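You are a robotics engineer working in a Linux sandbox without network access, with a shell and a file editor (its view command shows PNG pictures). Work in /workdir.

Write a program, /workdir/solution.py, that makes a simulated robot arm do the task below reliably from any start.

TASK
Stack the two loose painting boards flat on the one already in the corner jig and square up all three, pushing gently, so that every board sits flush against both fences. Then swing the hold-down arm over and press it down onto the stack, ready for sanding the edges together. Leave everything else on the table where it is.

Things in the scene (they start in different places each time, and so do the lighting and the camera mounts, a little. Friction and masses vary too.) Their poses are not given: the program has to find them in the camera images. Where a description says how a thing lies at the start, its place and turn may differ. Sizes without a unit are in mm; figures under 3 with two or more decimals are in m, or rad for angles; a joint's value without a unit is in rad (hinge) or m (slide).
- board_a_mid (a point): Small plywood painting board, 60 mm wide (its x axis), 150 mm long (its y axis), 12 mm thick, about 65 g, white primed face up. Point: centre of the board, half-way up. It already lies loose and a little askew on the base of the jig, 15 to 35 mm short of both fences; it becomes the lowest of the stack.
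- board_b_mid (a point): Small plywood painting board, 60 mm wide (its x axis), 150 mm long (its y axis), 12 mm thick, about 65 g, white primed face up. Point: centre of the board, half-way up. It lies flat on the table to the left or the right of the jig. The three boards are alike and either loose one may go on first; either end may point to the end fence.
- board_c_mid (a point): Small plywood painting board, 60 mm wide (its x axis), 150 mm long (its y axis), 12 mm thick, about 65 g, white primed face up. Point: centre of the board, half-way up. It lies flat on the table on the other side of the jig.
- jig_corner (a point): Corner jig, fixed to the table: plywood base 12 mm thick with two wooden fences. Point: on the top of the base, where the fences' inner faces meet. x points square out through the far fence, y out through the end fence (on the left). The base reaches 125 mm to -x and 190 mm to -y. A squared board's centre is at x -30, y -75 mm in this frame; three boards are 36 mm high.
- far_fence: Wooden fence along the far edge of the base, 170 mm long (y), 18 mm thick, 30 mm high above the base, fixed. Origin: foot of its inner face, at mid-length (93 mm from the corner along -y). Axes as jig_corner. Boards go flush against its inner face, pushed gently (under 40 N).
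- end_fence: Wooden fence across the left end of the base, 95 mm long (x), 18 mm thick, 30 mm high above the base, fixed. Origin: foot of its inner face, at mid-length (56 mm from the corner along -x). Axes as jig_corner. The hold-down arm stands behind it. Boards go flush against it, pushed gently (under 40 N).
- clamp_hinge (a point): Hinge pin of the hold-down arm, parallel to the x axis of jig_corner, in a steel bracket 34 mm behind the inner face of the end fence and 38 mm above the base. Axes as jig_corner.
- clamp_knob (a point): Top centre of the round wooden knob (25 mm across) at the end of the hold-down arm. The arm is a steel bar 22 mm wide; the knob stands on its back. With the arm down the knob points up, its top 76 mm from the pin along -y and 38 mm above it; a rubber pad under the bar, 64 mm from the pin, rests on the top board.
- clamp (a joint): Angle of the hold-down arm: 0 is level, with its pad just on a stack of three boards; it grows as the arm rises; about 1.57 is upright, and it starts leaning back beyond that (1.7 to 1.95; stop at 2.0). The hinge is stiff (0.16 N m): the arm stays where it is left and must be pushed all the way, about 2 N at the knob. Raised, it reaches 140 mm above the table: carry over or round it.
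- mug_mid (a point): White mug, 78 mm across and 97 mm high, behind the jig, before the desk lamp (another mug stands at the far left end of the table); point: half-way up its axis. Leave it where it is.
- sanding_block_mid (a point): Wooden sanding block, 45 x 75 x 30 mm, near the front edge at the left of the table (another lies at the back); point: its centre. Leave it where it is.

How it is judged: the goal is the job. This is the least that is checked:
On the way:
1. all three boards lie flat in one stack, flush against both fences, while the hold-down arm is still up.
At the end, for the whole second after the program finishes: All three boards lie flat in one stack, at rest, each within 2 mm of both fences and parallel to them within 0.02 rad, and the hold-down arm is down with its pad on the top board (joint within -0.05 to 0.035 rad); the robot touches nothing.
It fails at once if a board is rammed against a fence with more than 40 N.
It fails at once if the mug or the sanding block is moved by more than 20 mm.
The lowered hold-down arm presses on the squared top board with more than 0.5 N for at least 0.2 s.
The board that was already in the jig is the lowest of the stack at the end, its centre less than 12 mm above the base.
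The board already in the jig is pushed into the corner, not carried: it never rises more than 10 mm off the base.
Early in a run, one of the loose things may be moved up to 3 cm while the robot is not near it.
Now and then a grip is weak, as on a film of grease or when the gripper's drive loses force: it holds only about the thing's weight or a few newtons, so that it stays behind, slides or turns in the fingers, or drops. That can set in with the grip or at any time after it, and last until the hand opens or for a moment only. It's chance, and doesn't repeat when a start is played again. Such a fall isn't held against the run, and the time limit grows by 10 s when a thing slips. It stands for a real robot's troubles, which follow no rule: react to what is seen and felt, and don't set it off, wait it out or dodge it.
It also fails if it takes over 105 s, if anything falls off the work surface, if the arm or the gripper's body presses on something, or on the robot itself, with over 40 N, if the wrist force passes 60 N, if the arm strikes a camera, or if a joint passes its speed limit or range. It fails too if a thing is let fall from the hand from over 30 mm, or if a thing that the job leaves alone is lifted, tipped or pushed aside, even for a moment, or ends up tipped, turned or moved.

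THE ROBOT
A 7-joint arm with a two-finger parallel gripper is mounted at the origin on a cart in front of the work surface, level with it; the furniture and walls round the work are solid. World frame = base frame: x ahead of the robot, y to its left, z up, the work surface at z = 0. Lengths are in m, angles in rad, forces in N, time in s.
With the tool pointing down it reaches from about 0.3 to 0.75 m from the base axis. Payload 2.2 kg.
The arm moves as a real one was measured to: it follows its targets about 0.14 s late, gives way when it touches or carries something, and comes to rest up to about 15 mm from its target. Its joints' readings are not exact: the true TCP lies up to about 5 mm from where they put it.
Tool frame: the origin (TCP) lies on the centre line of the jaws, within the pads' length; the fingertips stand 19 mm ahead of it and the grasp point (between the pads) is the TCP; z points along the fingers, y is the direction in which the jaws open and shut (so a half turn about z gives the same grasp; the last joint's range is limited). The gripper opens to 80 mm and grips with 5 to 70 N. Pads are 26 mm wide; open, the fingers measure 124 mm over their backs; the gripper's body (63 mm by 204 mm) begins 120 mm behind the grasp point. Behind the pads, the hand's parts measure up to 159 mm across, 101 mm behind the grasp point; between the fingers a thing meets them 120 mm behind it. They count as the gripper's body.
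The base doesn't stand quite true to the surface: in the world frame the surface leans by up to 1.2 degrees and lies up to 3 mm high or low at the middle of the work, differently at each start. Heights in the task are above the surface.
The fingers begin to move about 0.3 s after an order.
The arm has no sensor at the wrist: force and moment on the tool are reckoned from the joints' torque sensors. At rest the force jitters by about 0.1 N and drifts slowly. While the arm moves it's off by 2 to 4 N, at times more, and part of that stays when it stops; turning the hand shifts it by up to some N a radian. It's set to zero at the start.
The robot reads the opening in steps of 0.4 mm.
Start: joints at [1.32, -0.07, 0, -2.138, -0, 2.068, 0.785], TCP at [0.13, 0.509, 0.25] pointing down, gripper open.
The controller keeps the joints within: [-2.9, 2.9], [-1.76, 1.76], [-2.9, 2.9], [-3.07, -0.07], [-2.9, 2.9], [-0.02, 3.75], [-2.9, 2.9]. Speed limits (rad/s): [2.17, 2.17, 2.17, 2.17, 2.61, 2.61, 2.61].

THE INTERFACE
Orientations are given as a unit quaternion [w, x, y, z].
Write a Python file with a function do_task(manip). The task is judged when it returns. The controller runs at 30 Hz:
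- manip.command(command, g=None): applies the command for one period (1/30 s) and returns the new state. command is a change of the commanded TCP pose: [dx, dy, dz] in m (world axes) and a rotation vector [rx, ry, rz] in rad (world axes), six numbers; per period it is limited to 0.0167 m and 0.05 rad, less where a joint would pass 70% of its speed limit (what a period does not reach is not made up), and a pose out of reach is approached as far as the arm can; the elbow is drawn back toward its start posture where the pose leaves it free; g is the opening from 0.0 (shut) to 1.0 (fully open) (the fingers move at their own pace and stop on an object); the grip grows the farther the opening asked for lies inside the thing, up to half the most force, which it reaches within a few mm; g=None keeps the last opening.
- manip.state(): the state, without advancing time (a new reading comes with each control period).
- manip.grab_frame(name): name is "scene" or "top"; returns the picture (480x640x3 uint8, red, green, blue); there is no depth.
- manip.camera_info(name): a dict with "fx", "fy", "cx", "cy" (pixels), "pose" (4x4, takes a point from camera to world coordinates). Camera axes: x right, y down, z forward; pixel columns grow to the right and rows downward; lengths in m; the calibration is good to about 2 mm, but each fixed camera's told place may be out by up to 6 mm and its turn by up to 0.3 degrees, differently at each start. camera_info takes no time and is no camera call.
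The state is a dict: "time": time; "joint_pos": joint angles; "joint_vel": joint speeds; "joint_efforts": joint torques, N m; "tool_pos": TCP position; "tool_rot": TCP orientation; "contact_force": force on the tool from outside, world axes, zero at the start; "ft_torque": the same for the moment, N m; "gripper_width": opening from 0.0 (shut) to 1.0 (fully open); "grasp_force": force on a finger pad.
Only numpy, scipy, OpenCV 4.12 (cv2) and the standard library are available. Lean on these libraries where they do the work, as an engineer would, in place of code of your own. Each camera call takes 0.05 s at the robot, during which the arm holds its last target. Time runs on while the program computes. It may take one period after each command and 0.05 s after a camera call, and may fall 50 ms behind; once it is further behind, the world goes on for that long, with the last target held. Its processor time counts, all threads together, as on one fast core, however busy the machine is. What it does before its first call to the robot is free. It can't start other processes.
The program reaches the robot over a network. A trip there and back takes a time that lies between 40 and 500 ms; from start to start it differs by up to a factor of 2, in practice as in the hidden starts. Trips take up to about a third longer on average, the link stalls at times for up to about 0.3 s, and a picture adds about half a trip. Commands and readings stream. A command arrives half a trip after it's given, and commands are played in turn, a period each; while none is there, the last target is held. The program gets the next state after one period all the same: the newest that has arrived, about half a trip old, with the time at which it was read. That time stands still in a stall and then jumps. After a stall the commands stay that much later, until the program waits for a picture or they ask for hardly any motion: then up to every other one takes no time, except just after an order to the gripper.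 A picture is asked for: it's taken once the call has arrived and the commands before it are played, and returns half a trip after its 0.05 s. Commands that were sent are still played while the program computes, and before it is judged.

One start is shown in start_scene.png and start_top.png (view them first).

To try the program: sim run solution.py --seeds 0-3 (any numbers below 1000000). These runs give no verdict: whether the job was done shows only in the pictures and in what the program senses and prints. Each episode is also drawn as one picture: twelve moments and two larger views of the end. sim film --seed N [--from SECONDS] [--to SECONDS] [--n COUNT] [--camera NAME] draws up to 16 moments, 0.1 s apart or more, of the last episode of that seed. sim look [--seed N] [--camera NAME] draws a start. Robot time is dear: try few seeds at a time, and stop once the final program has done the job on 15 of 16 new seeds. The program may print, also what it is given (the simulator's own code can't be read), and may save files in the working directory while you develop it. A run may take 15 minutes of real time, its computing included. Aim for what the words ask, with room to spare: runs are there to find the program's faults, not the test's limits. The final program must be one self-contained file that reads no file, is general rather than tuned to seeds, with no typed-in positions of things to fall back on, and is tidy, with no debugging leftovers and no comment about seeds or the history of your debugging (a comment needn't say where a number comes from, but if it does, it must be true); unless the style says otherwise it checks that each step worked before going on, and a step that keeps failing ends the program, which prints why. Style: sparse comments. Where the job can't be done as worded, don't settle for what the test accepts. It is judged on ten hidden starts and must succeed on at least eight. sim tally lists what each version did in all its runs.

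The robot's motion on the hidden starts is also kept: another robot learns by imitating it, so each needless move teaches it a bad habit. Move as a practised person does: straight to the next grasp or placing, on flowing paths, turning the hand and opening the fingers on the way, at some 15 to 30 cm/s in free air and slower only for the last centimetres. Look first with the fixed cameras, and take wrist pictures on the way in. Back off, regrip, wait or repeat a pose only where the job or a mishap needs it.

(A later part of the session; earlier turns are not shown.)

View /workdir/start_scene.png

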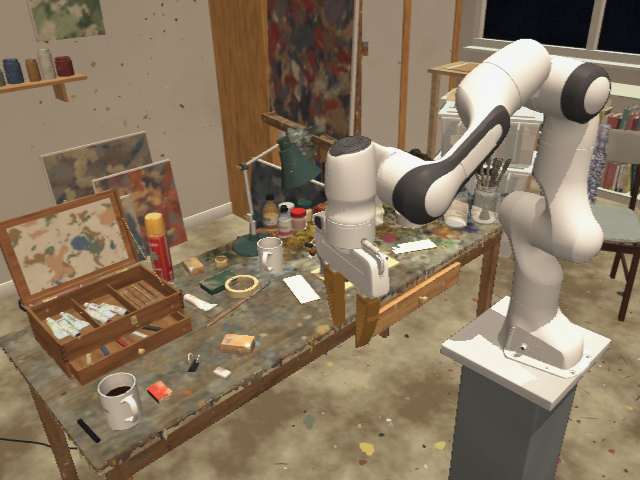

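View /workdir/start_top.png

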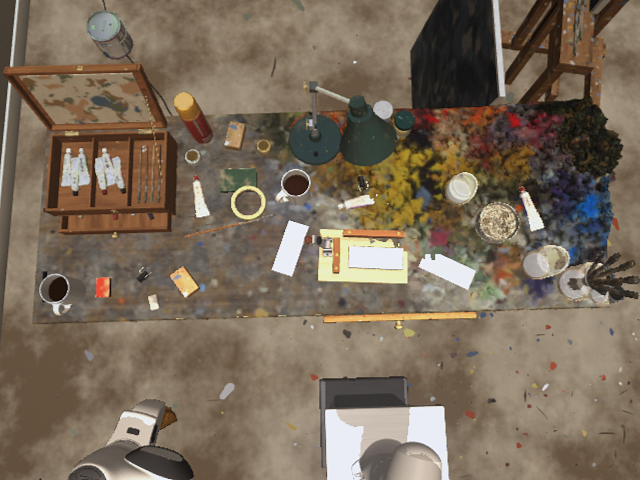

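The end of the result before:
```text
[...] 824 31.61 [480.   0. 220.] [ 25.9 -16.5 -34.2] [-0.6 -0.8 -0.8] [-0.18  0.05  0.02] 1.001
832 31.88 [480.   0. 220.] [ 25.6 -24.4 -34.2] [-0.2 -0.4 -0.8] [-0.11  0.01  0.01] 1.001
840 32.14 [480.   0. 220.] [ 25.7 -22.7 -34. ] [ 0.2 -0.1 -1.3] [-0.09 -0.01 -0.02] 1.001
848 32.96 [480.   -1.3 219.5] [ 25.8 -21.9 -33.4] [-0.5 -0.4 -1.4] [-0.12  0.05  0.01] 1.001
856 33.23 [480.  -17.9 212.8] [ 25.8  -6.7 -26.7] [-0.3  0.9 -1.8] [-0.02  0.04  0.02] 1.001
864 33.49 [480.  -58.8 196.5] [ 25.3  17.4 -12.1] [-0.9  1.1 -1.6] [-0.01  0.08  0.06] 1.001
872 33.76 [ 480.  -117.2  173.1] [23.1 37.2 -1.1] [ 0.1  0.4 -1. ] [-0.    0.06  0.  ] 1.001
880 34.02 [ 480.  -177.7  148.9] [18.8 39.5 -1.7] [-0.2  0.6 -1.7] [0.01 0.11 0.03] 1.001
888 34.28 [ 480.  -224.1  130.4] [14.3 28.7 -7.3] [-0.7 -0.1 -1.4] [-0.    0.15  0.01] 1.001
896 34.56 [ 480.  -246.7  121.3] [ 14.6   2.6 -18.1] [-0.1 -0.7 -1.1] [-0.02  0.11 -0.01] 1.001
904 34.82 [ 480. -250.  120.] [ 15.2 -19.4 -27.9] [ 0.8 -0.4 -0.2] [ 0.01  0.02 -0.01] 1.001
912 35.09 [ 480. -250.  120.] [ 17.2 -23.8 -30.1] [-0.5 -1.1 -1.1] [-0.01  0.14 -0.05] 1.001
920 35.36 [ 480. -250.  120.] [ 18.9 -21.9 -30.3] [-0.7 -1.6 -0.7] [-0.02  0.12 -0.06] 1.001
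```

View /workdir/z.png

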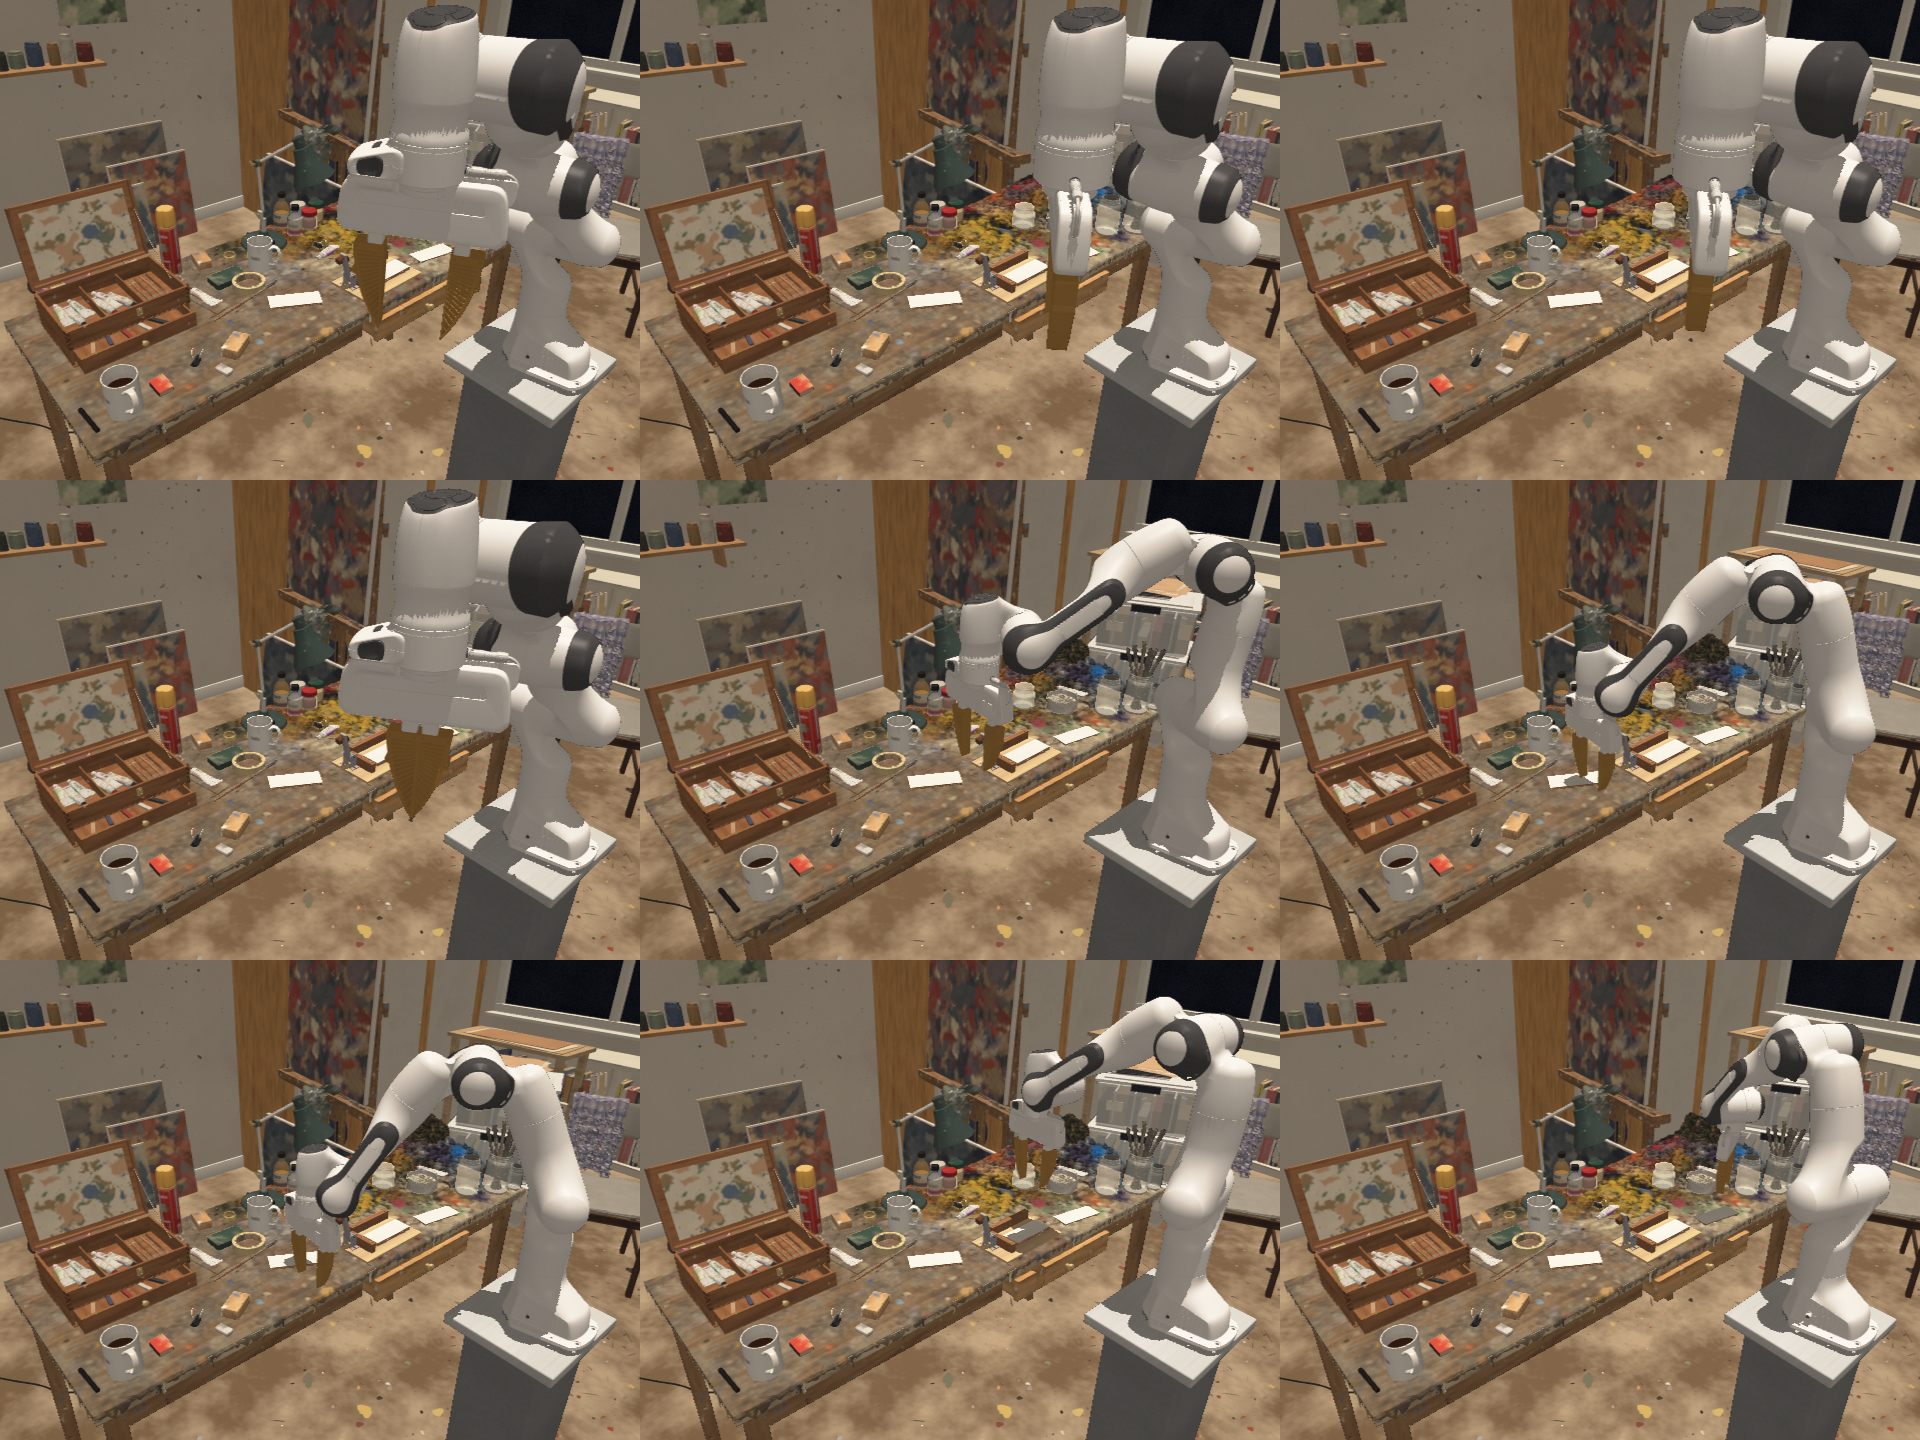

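```bash
cd /workdir; cat > a.py <<'E'
import cv2,pickle,numpy as np
from scipy.spatial.transform import Rotation as R
p=pickle.load(open('p2.pkl','rb'))
def proj(c,X):
    T=c['pose'];Y=(np.atleast_2d(X)-T[:3,3])@T[:3,:3]; return np.c_[c['fx']*Y[:,0]/Y[:,2]+c['cx'],c['fy']*Y[:,1]/Y[:,2]+c['cy']]
L=[]
for i in (1,2,3,4,0,7):
    im,_,s=p['pics'][i]; q=s['tool_rot']; r=R.from_quat([*q[1:],q[0]]); w=s['gripper_width']*.04
    c=proj(p['scene'],s['tool_pos']+r.apply([0,0,-.04]))[0].astype(int); o=c-[85,70];k=4
    z=cv2.resize(im[o[1]:o[1]+140,o[0]:o[0]+170,::-1],None,fx=k,fy=k,interpolation=cv2.INTER_CUBIC)
    z=cv2.convertScaleAbs(z,alpha=1.5)
    for sy in(-1,1):
        for sx in (-1,1):
            for zz in (.019,-.019,-.06,-.1):
                u=(proj(p['scene'],s['tool_pos']+r.apply([sx*.013,sy*w,zz]))[0]-o+.5)*k
                cv2.circle(z,tuple(u.astype(int)),2,(255,255,0),-1)
    L.append(z)
cv2.imwrite('z.png',np.vstack([np.hstack(L[:3]),np.hstack(L[3:])]))
a=cv2.resize(p['pics'][9][0][235:310,320:420,::-1],None,fx=9,fy=9,interpolation=cv2.INTER_CUBIC)
b=cv2.resize(p['pics'][0][1][235:310,305:405,::-1],None,fx=9,fy=9,interpolation=cv2.INTER_CUBIC)
cv2.imwrite('z2.png',np.vstack([np.hstack([a,b]),cv2.resize(np.hstack([p['pics'][i][1][...,::-1] for i in (0,6,9)]),(1800,450))]))
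E
python3 a.py
```

View /workdir/z.png

View /workdir/z2.png

View /workdir/pics/film_13_3.png

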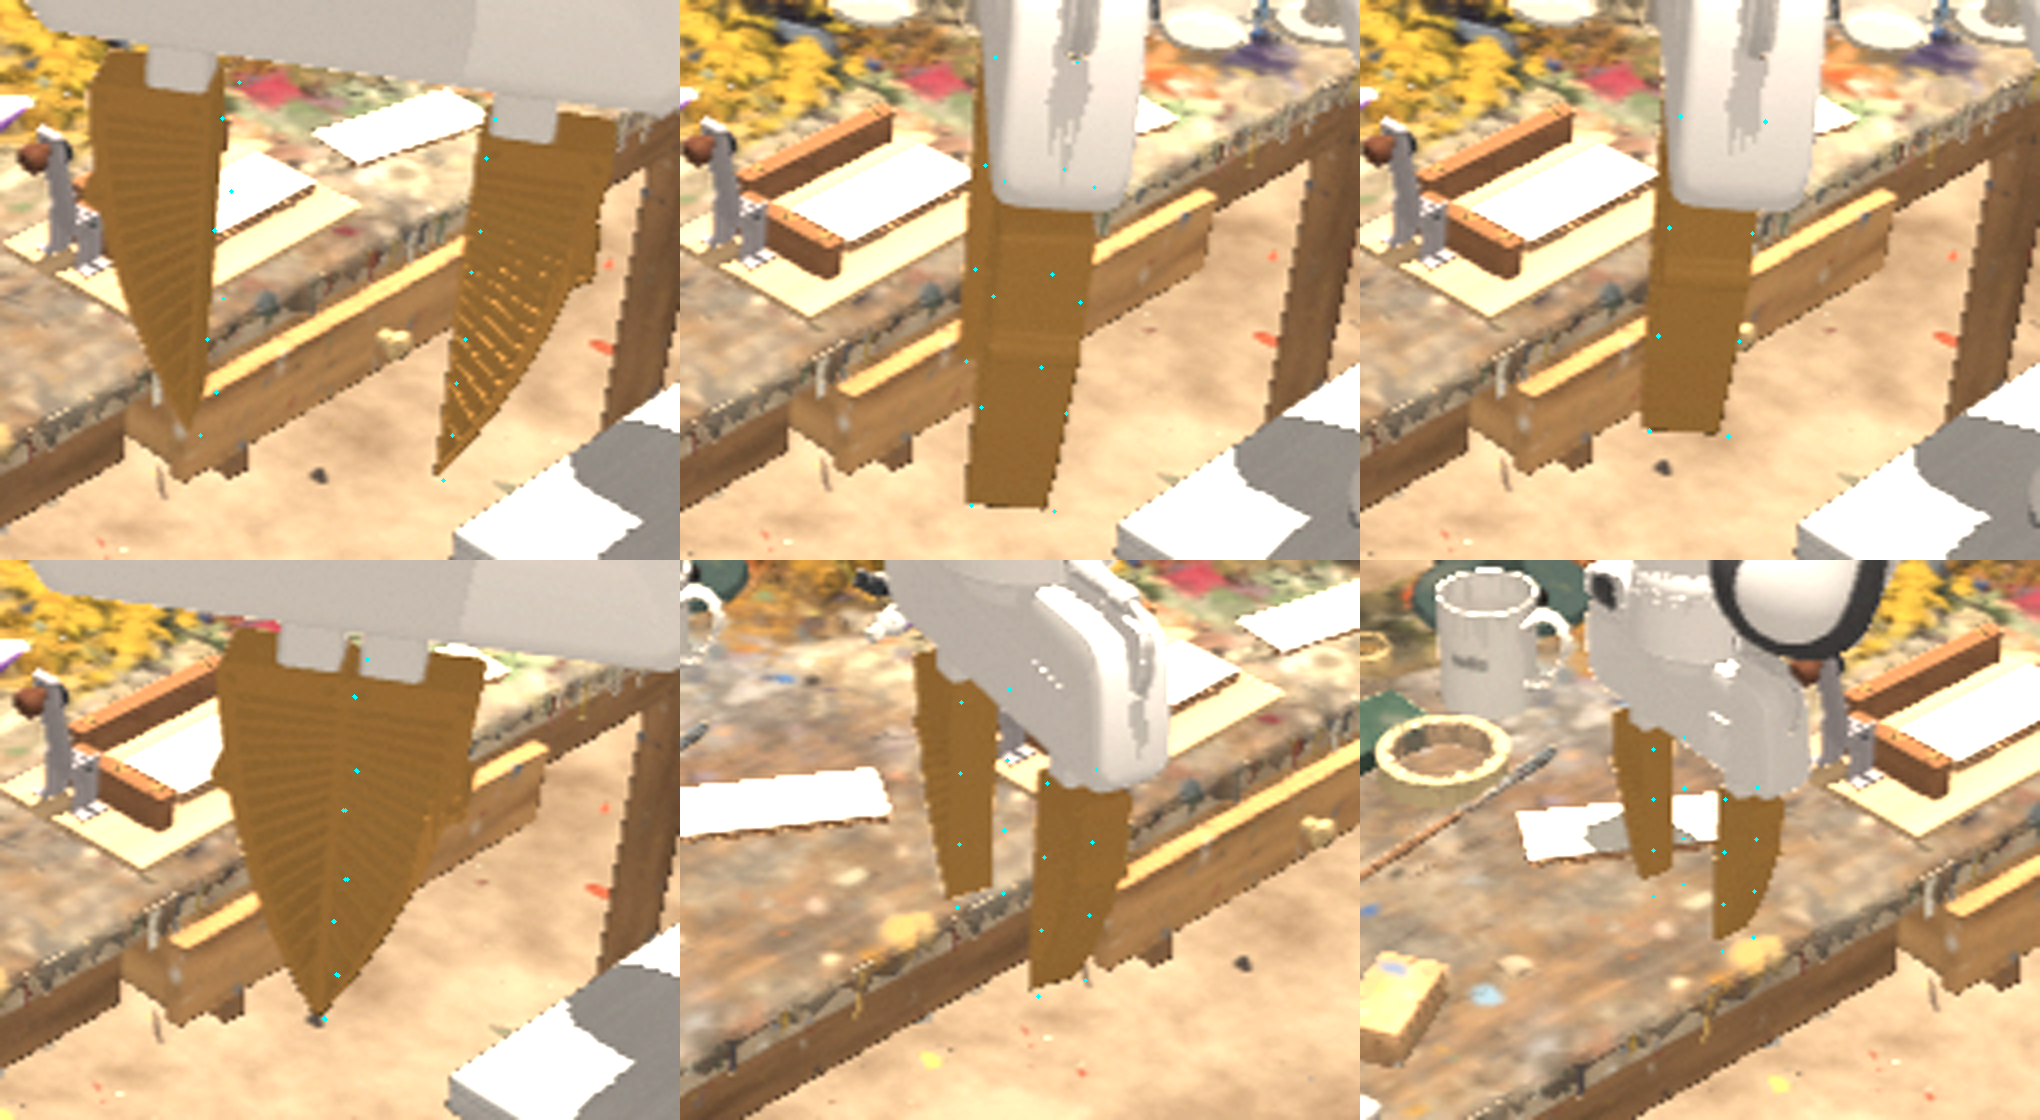

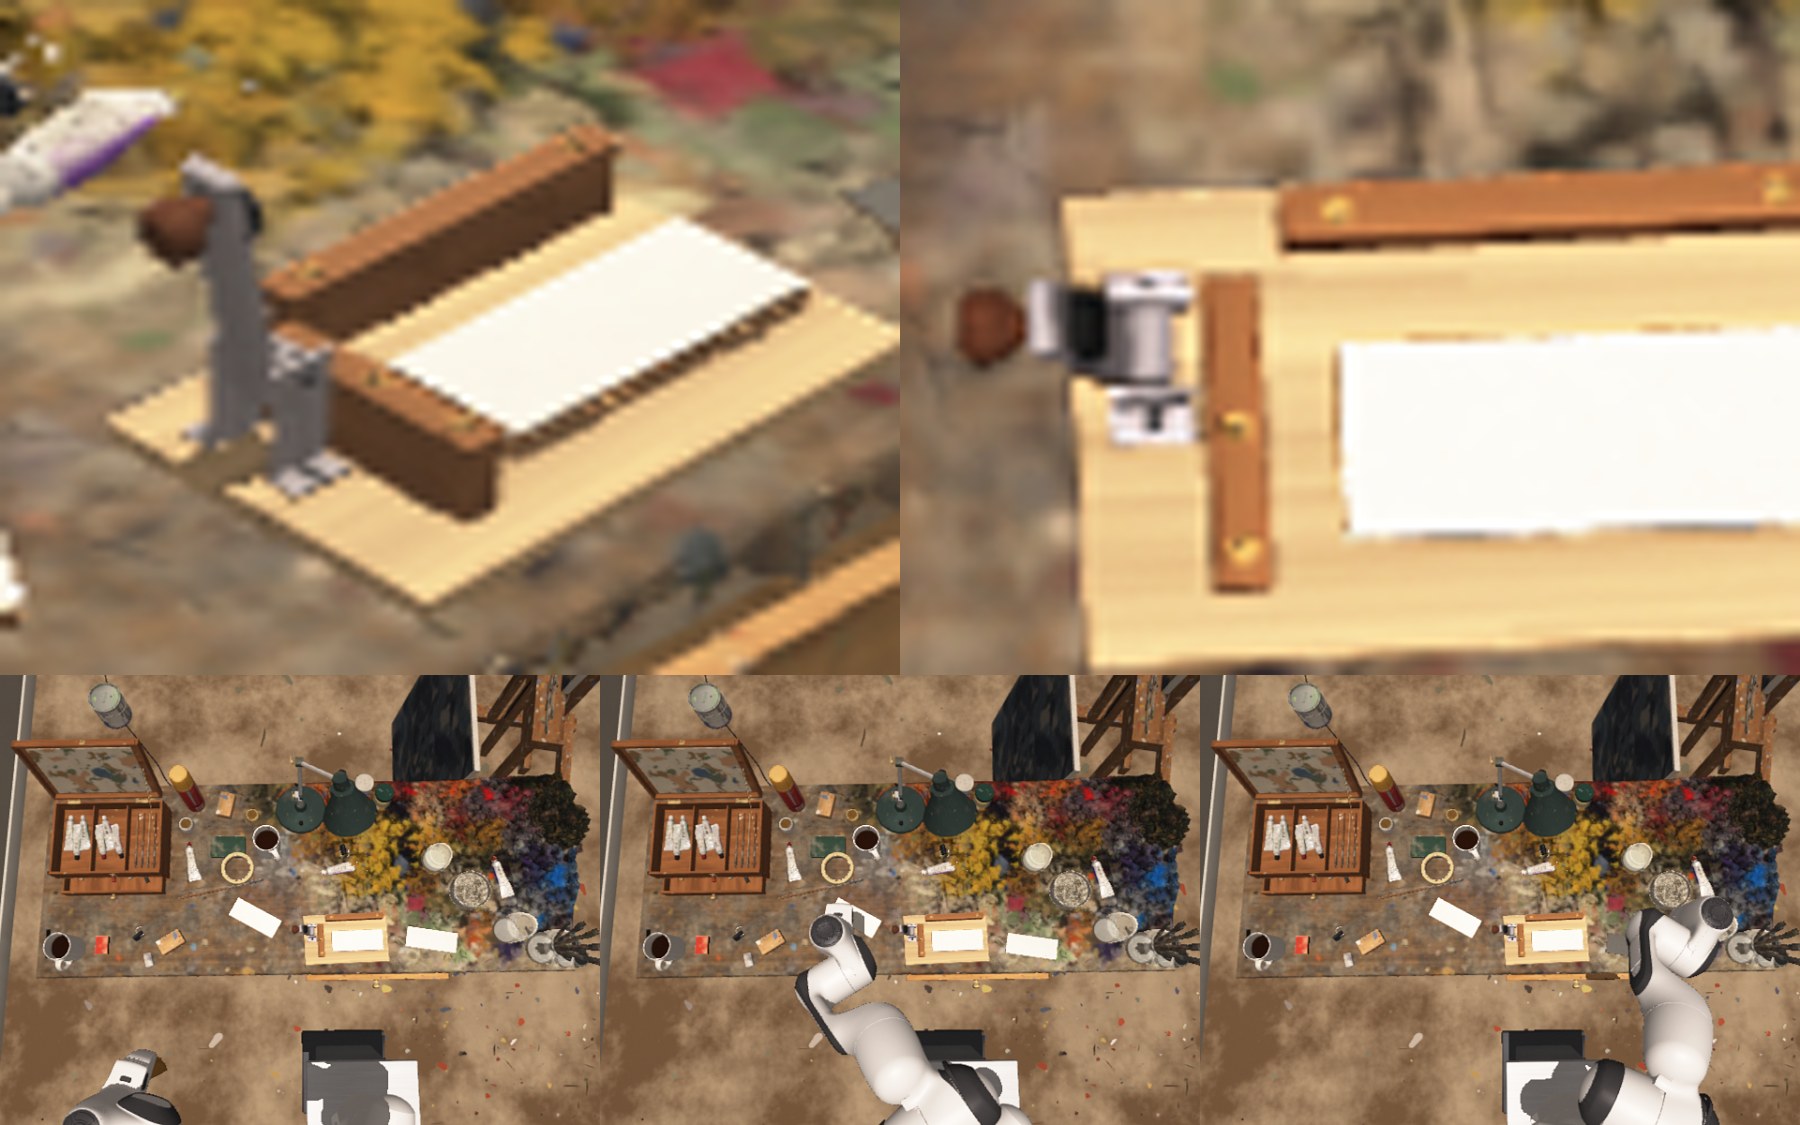

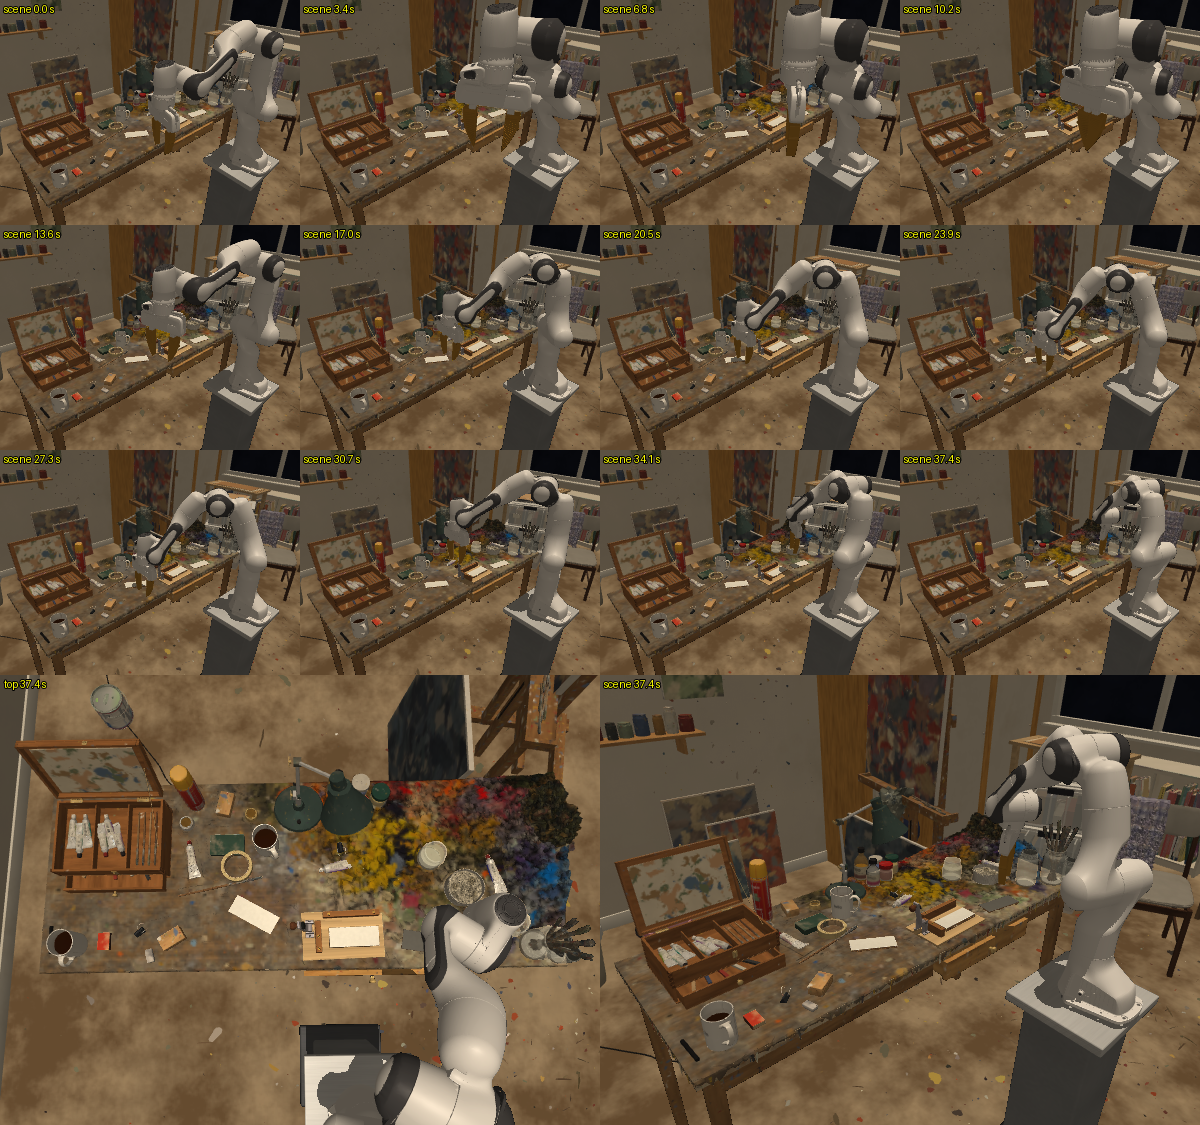

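```bash
cd /workdir; cat > a.py <<'E'
import cv2,pickle,numpy as np
from scipy.spatial.transform import Rotation as R
from scipy.ndimage import map_coordinates
def proj(c,X):
    T=c['pose'];Y=(np.atleast_2d(X)-T[:3,3])@T[:3,:3]; return np.c_[c['fx']*Y[:,0]/Y[:,2]+c['cx'],c['fy']*Y[:,1]/Y[:,2]+c['cy']]
def rect(im,c,xs,ys,z):
    X,Y=np.meshgrid(xs,ys,indexing='ij'); u=proj(c,np.c_[X.ravel(),Y.ravel(),X.ravel()*0+z]).reshape(*X.shape,2).astype('f4')
    return cv2.remap(im,u[...,0],u[...,1],cv2.INTER_LINEAR)
L=[];M=[]
xs=np.arange(.25,-.05,-.001);ys=np.arange(.2,-.2,-.001)
for k in range(12):
    p=pickle.load(open(f'd/p{k}.pkl','rb'))
    r=rect(p['top'],p['top_i'],xs,ys,0); L.append(r[...,::-1]); g=cv2.GaussianBlur(r[...,2].astype('f4'),(0,0),1)
    a=np.diff(g[:,100:300].mean(1)); b=np.diff(g[160:240].mean(0))
    print(k,'xedge',round(xs[a.argmax()]*1e3),'yedges',round(ys[b[:100].argmax()]*1e3),round(ys[300+b[300:].argmin()]*1e3), p['top_i']['pose'][:3,3].round(3), np.abs(p['top'].astype(int)-p['top2']).mean())
    M.append(rect(p['top'],p['top_i'],np.arange(.8,.3,-.002),np.arange(.6,-.55,-.002),0.012)[...,::-1])
cv2.imwrite('z.png',np.vstack([np.hstack(L[i:i+4]) for i in (0,4,8)]))
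cv2.imwrite('z2.png',np.vstack([np.hstack(M[i:i+3]) for i in (0,3,6,9)]))
p=pickle.load(open('p2.pkl','rb'))
for i,(P,Q,s) in enumerate(p['log']):
    q=s['tool_rot']
    if i%24==0 and i>360: print(i,np.degrees((R.from_quat([*q[1:],q[0]])*R.from_quat(Q).inv()).as_rotvec()).round(2),s['joint_pos'].round(2))
E
python3 a.py
```

View /workdir/z.png

View /workdir/z2.png

```text
0 xedge 146 yedges 167 -152 [0.39  0.166 1.391] 0.8579361979166666
1 xedge 153 yedges 177 -156 [0.368 0.159 1.395] 0.8447309027777777
2 xedge 155 yedges 161 -153 [0.348 0.137 1.414] 0.849599609375
3 xedge 151 yedges 154 -161 [0.341 0.148 1.404] 0.8516981336805556
4 xedge 150 yedges 161 -155 [0.344 0.138 1.413] 0.8533973524305556
5 xedge 143 yedges 164 -156 [0.385 0.167 1.389] 0.8295974392361111
6 xedge 150 yedges 157 -164 [0.372 0.139 1.42 ] 0.8674348958333333
7 xedge 154 yedges 158 -156 [0.355 0.151 1.383] 0.8874457465277777
8 xedge 156 yedges 163 -157 [0.36  0.168 1.414] 0.841845703125
9 xedge 149 yedges 159 -162 [0.352 0.171 1.407] 0.8365494791666667
10 xedge 149 yedges 163 -156 [0.375 0.148 1.422] 0.8294585503472223
11 xedge 144 yedges 159 -158 [0.334 0.17  1.38 ] 0.858935546875
384 [ 0.31 -0.29 -4.41] [ 1.09 -0.15 -0.23 -2.3  -0.04  2.16  0.18]
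408 [ 0.57 -0.84 -4.06] [ 1.01 -0.06 -0.22 -2.3  -0.02  2.26  0.09]
432 [-0.35 -0.51 -4.26] [ 0.82  0.3  -0.22 -2.17  0.09  2.47 -0.17]
456 [ 0.41 -0.06 -4.23] [ 0.76  0.31 -0.16 -2.16  0.09  2.47 -0.18]
480 [ 1.12 -0.22 -4.65] [ 0.72  0.32 -0.13 -2.13  0.09  2.47 -0.18]
504 [ 1.18 -0.1  -3.68] [ 0.7   0.32 -0.1  -2.13  0.07  2.47 -0.18]
528 [ 1.23  0.02 -3.27] [ 0.68  0.32 -0.07 -2.13  0.06  2.47 -0.17]
552 [ 1.18  0.01 -3.36] [ 0.67  0.32 -0.06 -2.13  0.06  2.47 -0.16]
576 [ 1.13 -0.01 -3.71] [ 0.65  0.32 -0.05 -2.13  0.05  2.47 -0.16]
600 [ 0.75  0.01 -3.72] [ 0.64  0.43 -0.04 -2.15  0.05  2.58 -0.16]
624 [ 0.84  0.03 -3.72] [ 0.63  0.43 -0.03 -2.15  0.05  2.58 -0.16]
648 [ 0.87  0.02 -3.63] [ 0.63  0.43 -0.03 -2.15  0.05  2.58 -0.16]
672 [ 0.99 -0.26 -3.69] [ 0.62  0.43 -0.03 -2.15  0.04  2.59 -0.16]
696 [ 0.99 -0.3  -3.71] [ 0.62  0.43 -0.02 -2.15  0.04  2.59 -0.15]
720 [ 0.97 -0.2  -3.74] [ 0.62  0.42 -0.02 -2.15  0.04  2.59 -0.15]
744 [ 1.69 -0.02 -3.31] [ 0.62  0.14 -0.02 -2.07  0.03  2.23 -0.15]
768 [ 1.61  0.05 -3.26] [ 0.62  0.13 -0.02 -2.06  0.03  2.21 -0.15]
792 [ 0.78  0.64 -4.58] [ 0.54  0.09 -0.06 -2.13  0.03  2.21 -0.24]
816 [ 1.04  0.71 -4.79] [ 0.28 -0.05 -0.25 -2.28  0.01  2.23 -0.67]
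840 [ 1.08  0.55 -4.54] [ 0.19 -0.05 -0.24 -2.28  0.01  2.23 -0.76]
864 [0.97 0.06 7.02] [ 0.11 -0.05 -0.2  -2.29  0.01  2.24 -0.75]
888 [ 0.13 -0.54 10.76] [-0.11  0.12 -0.27 -2.27  0.05  2.39 -0.43]
912 [-0.14 -0.21 -2.5 ] [-0.24  0.28 -0.27 -2.15  0.11  2.42 -0.25]
```

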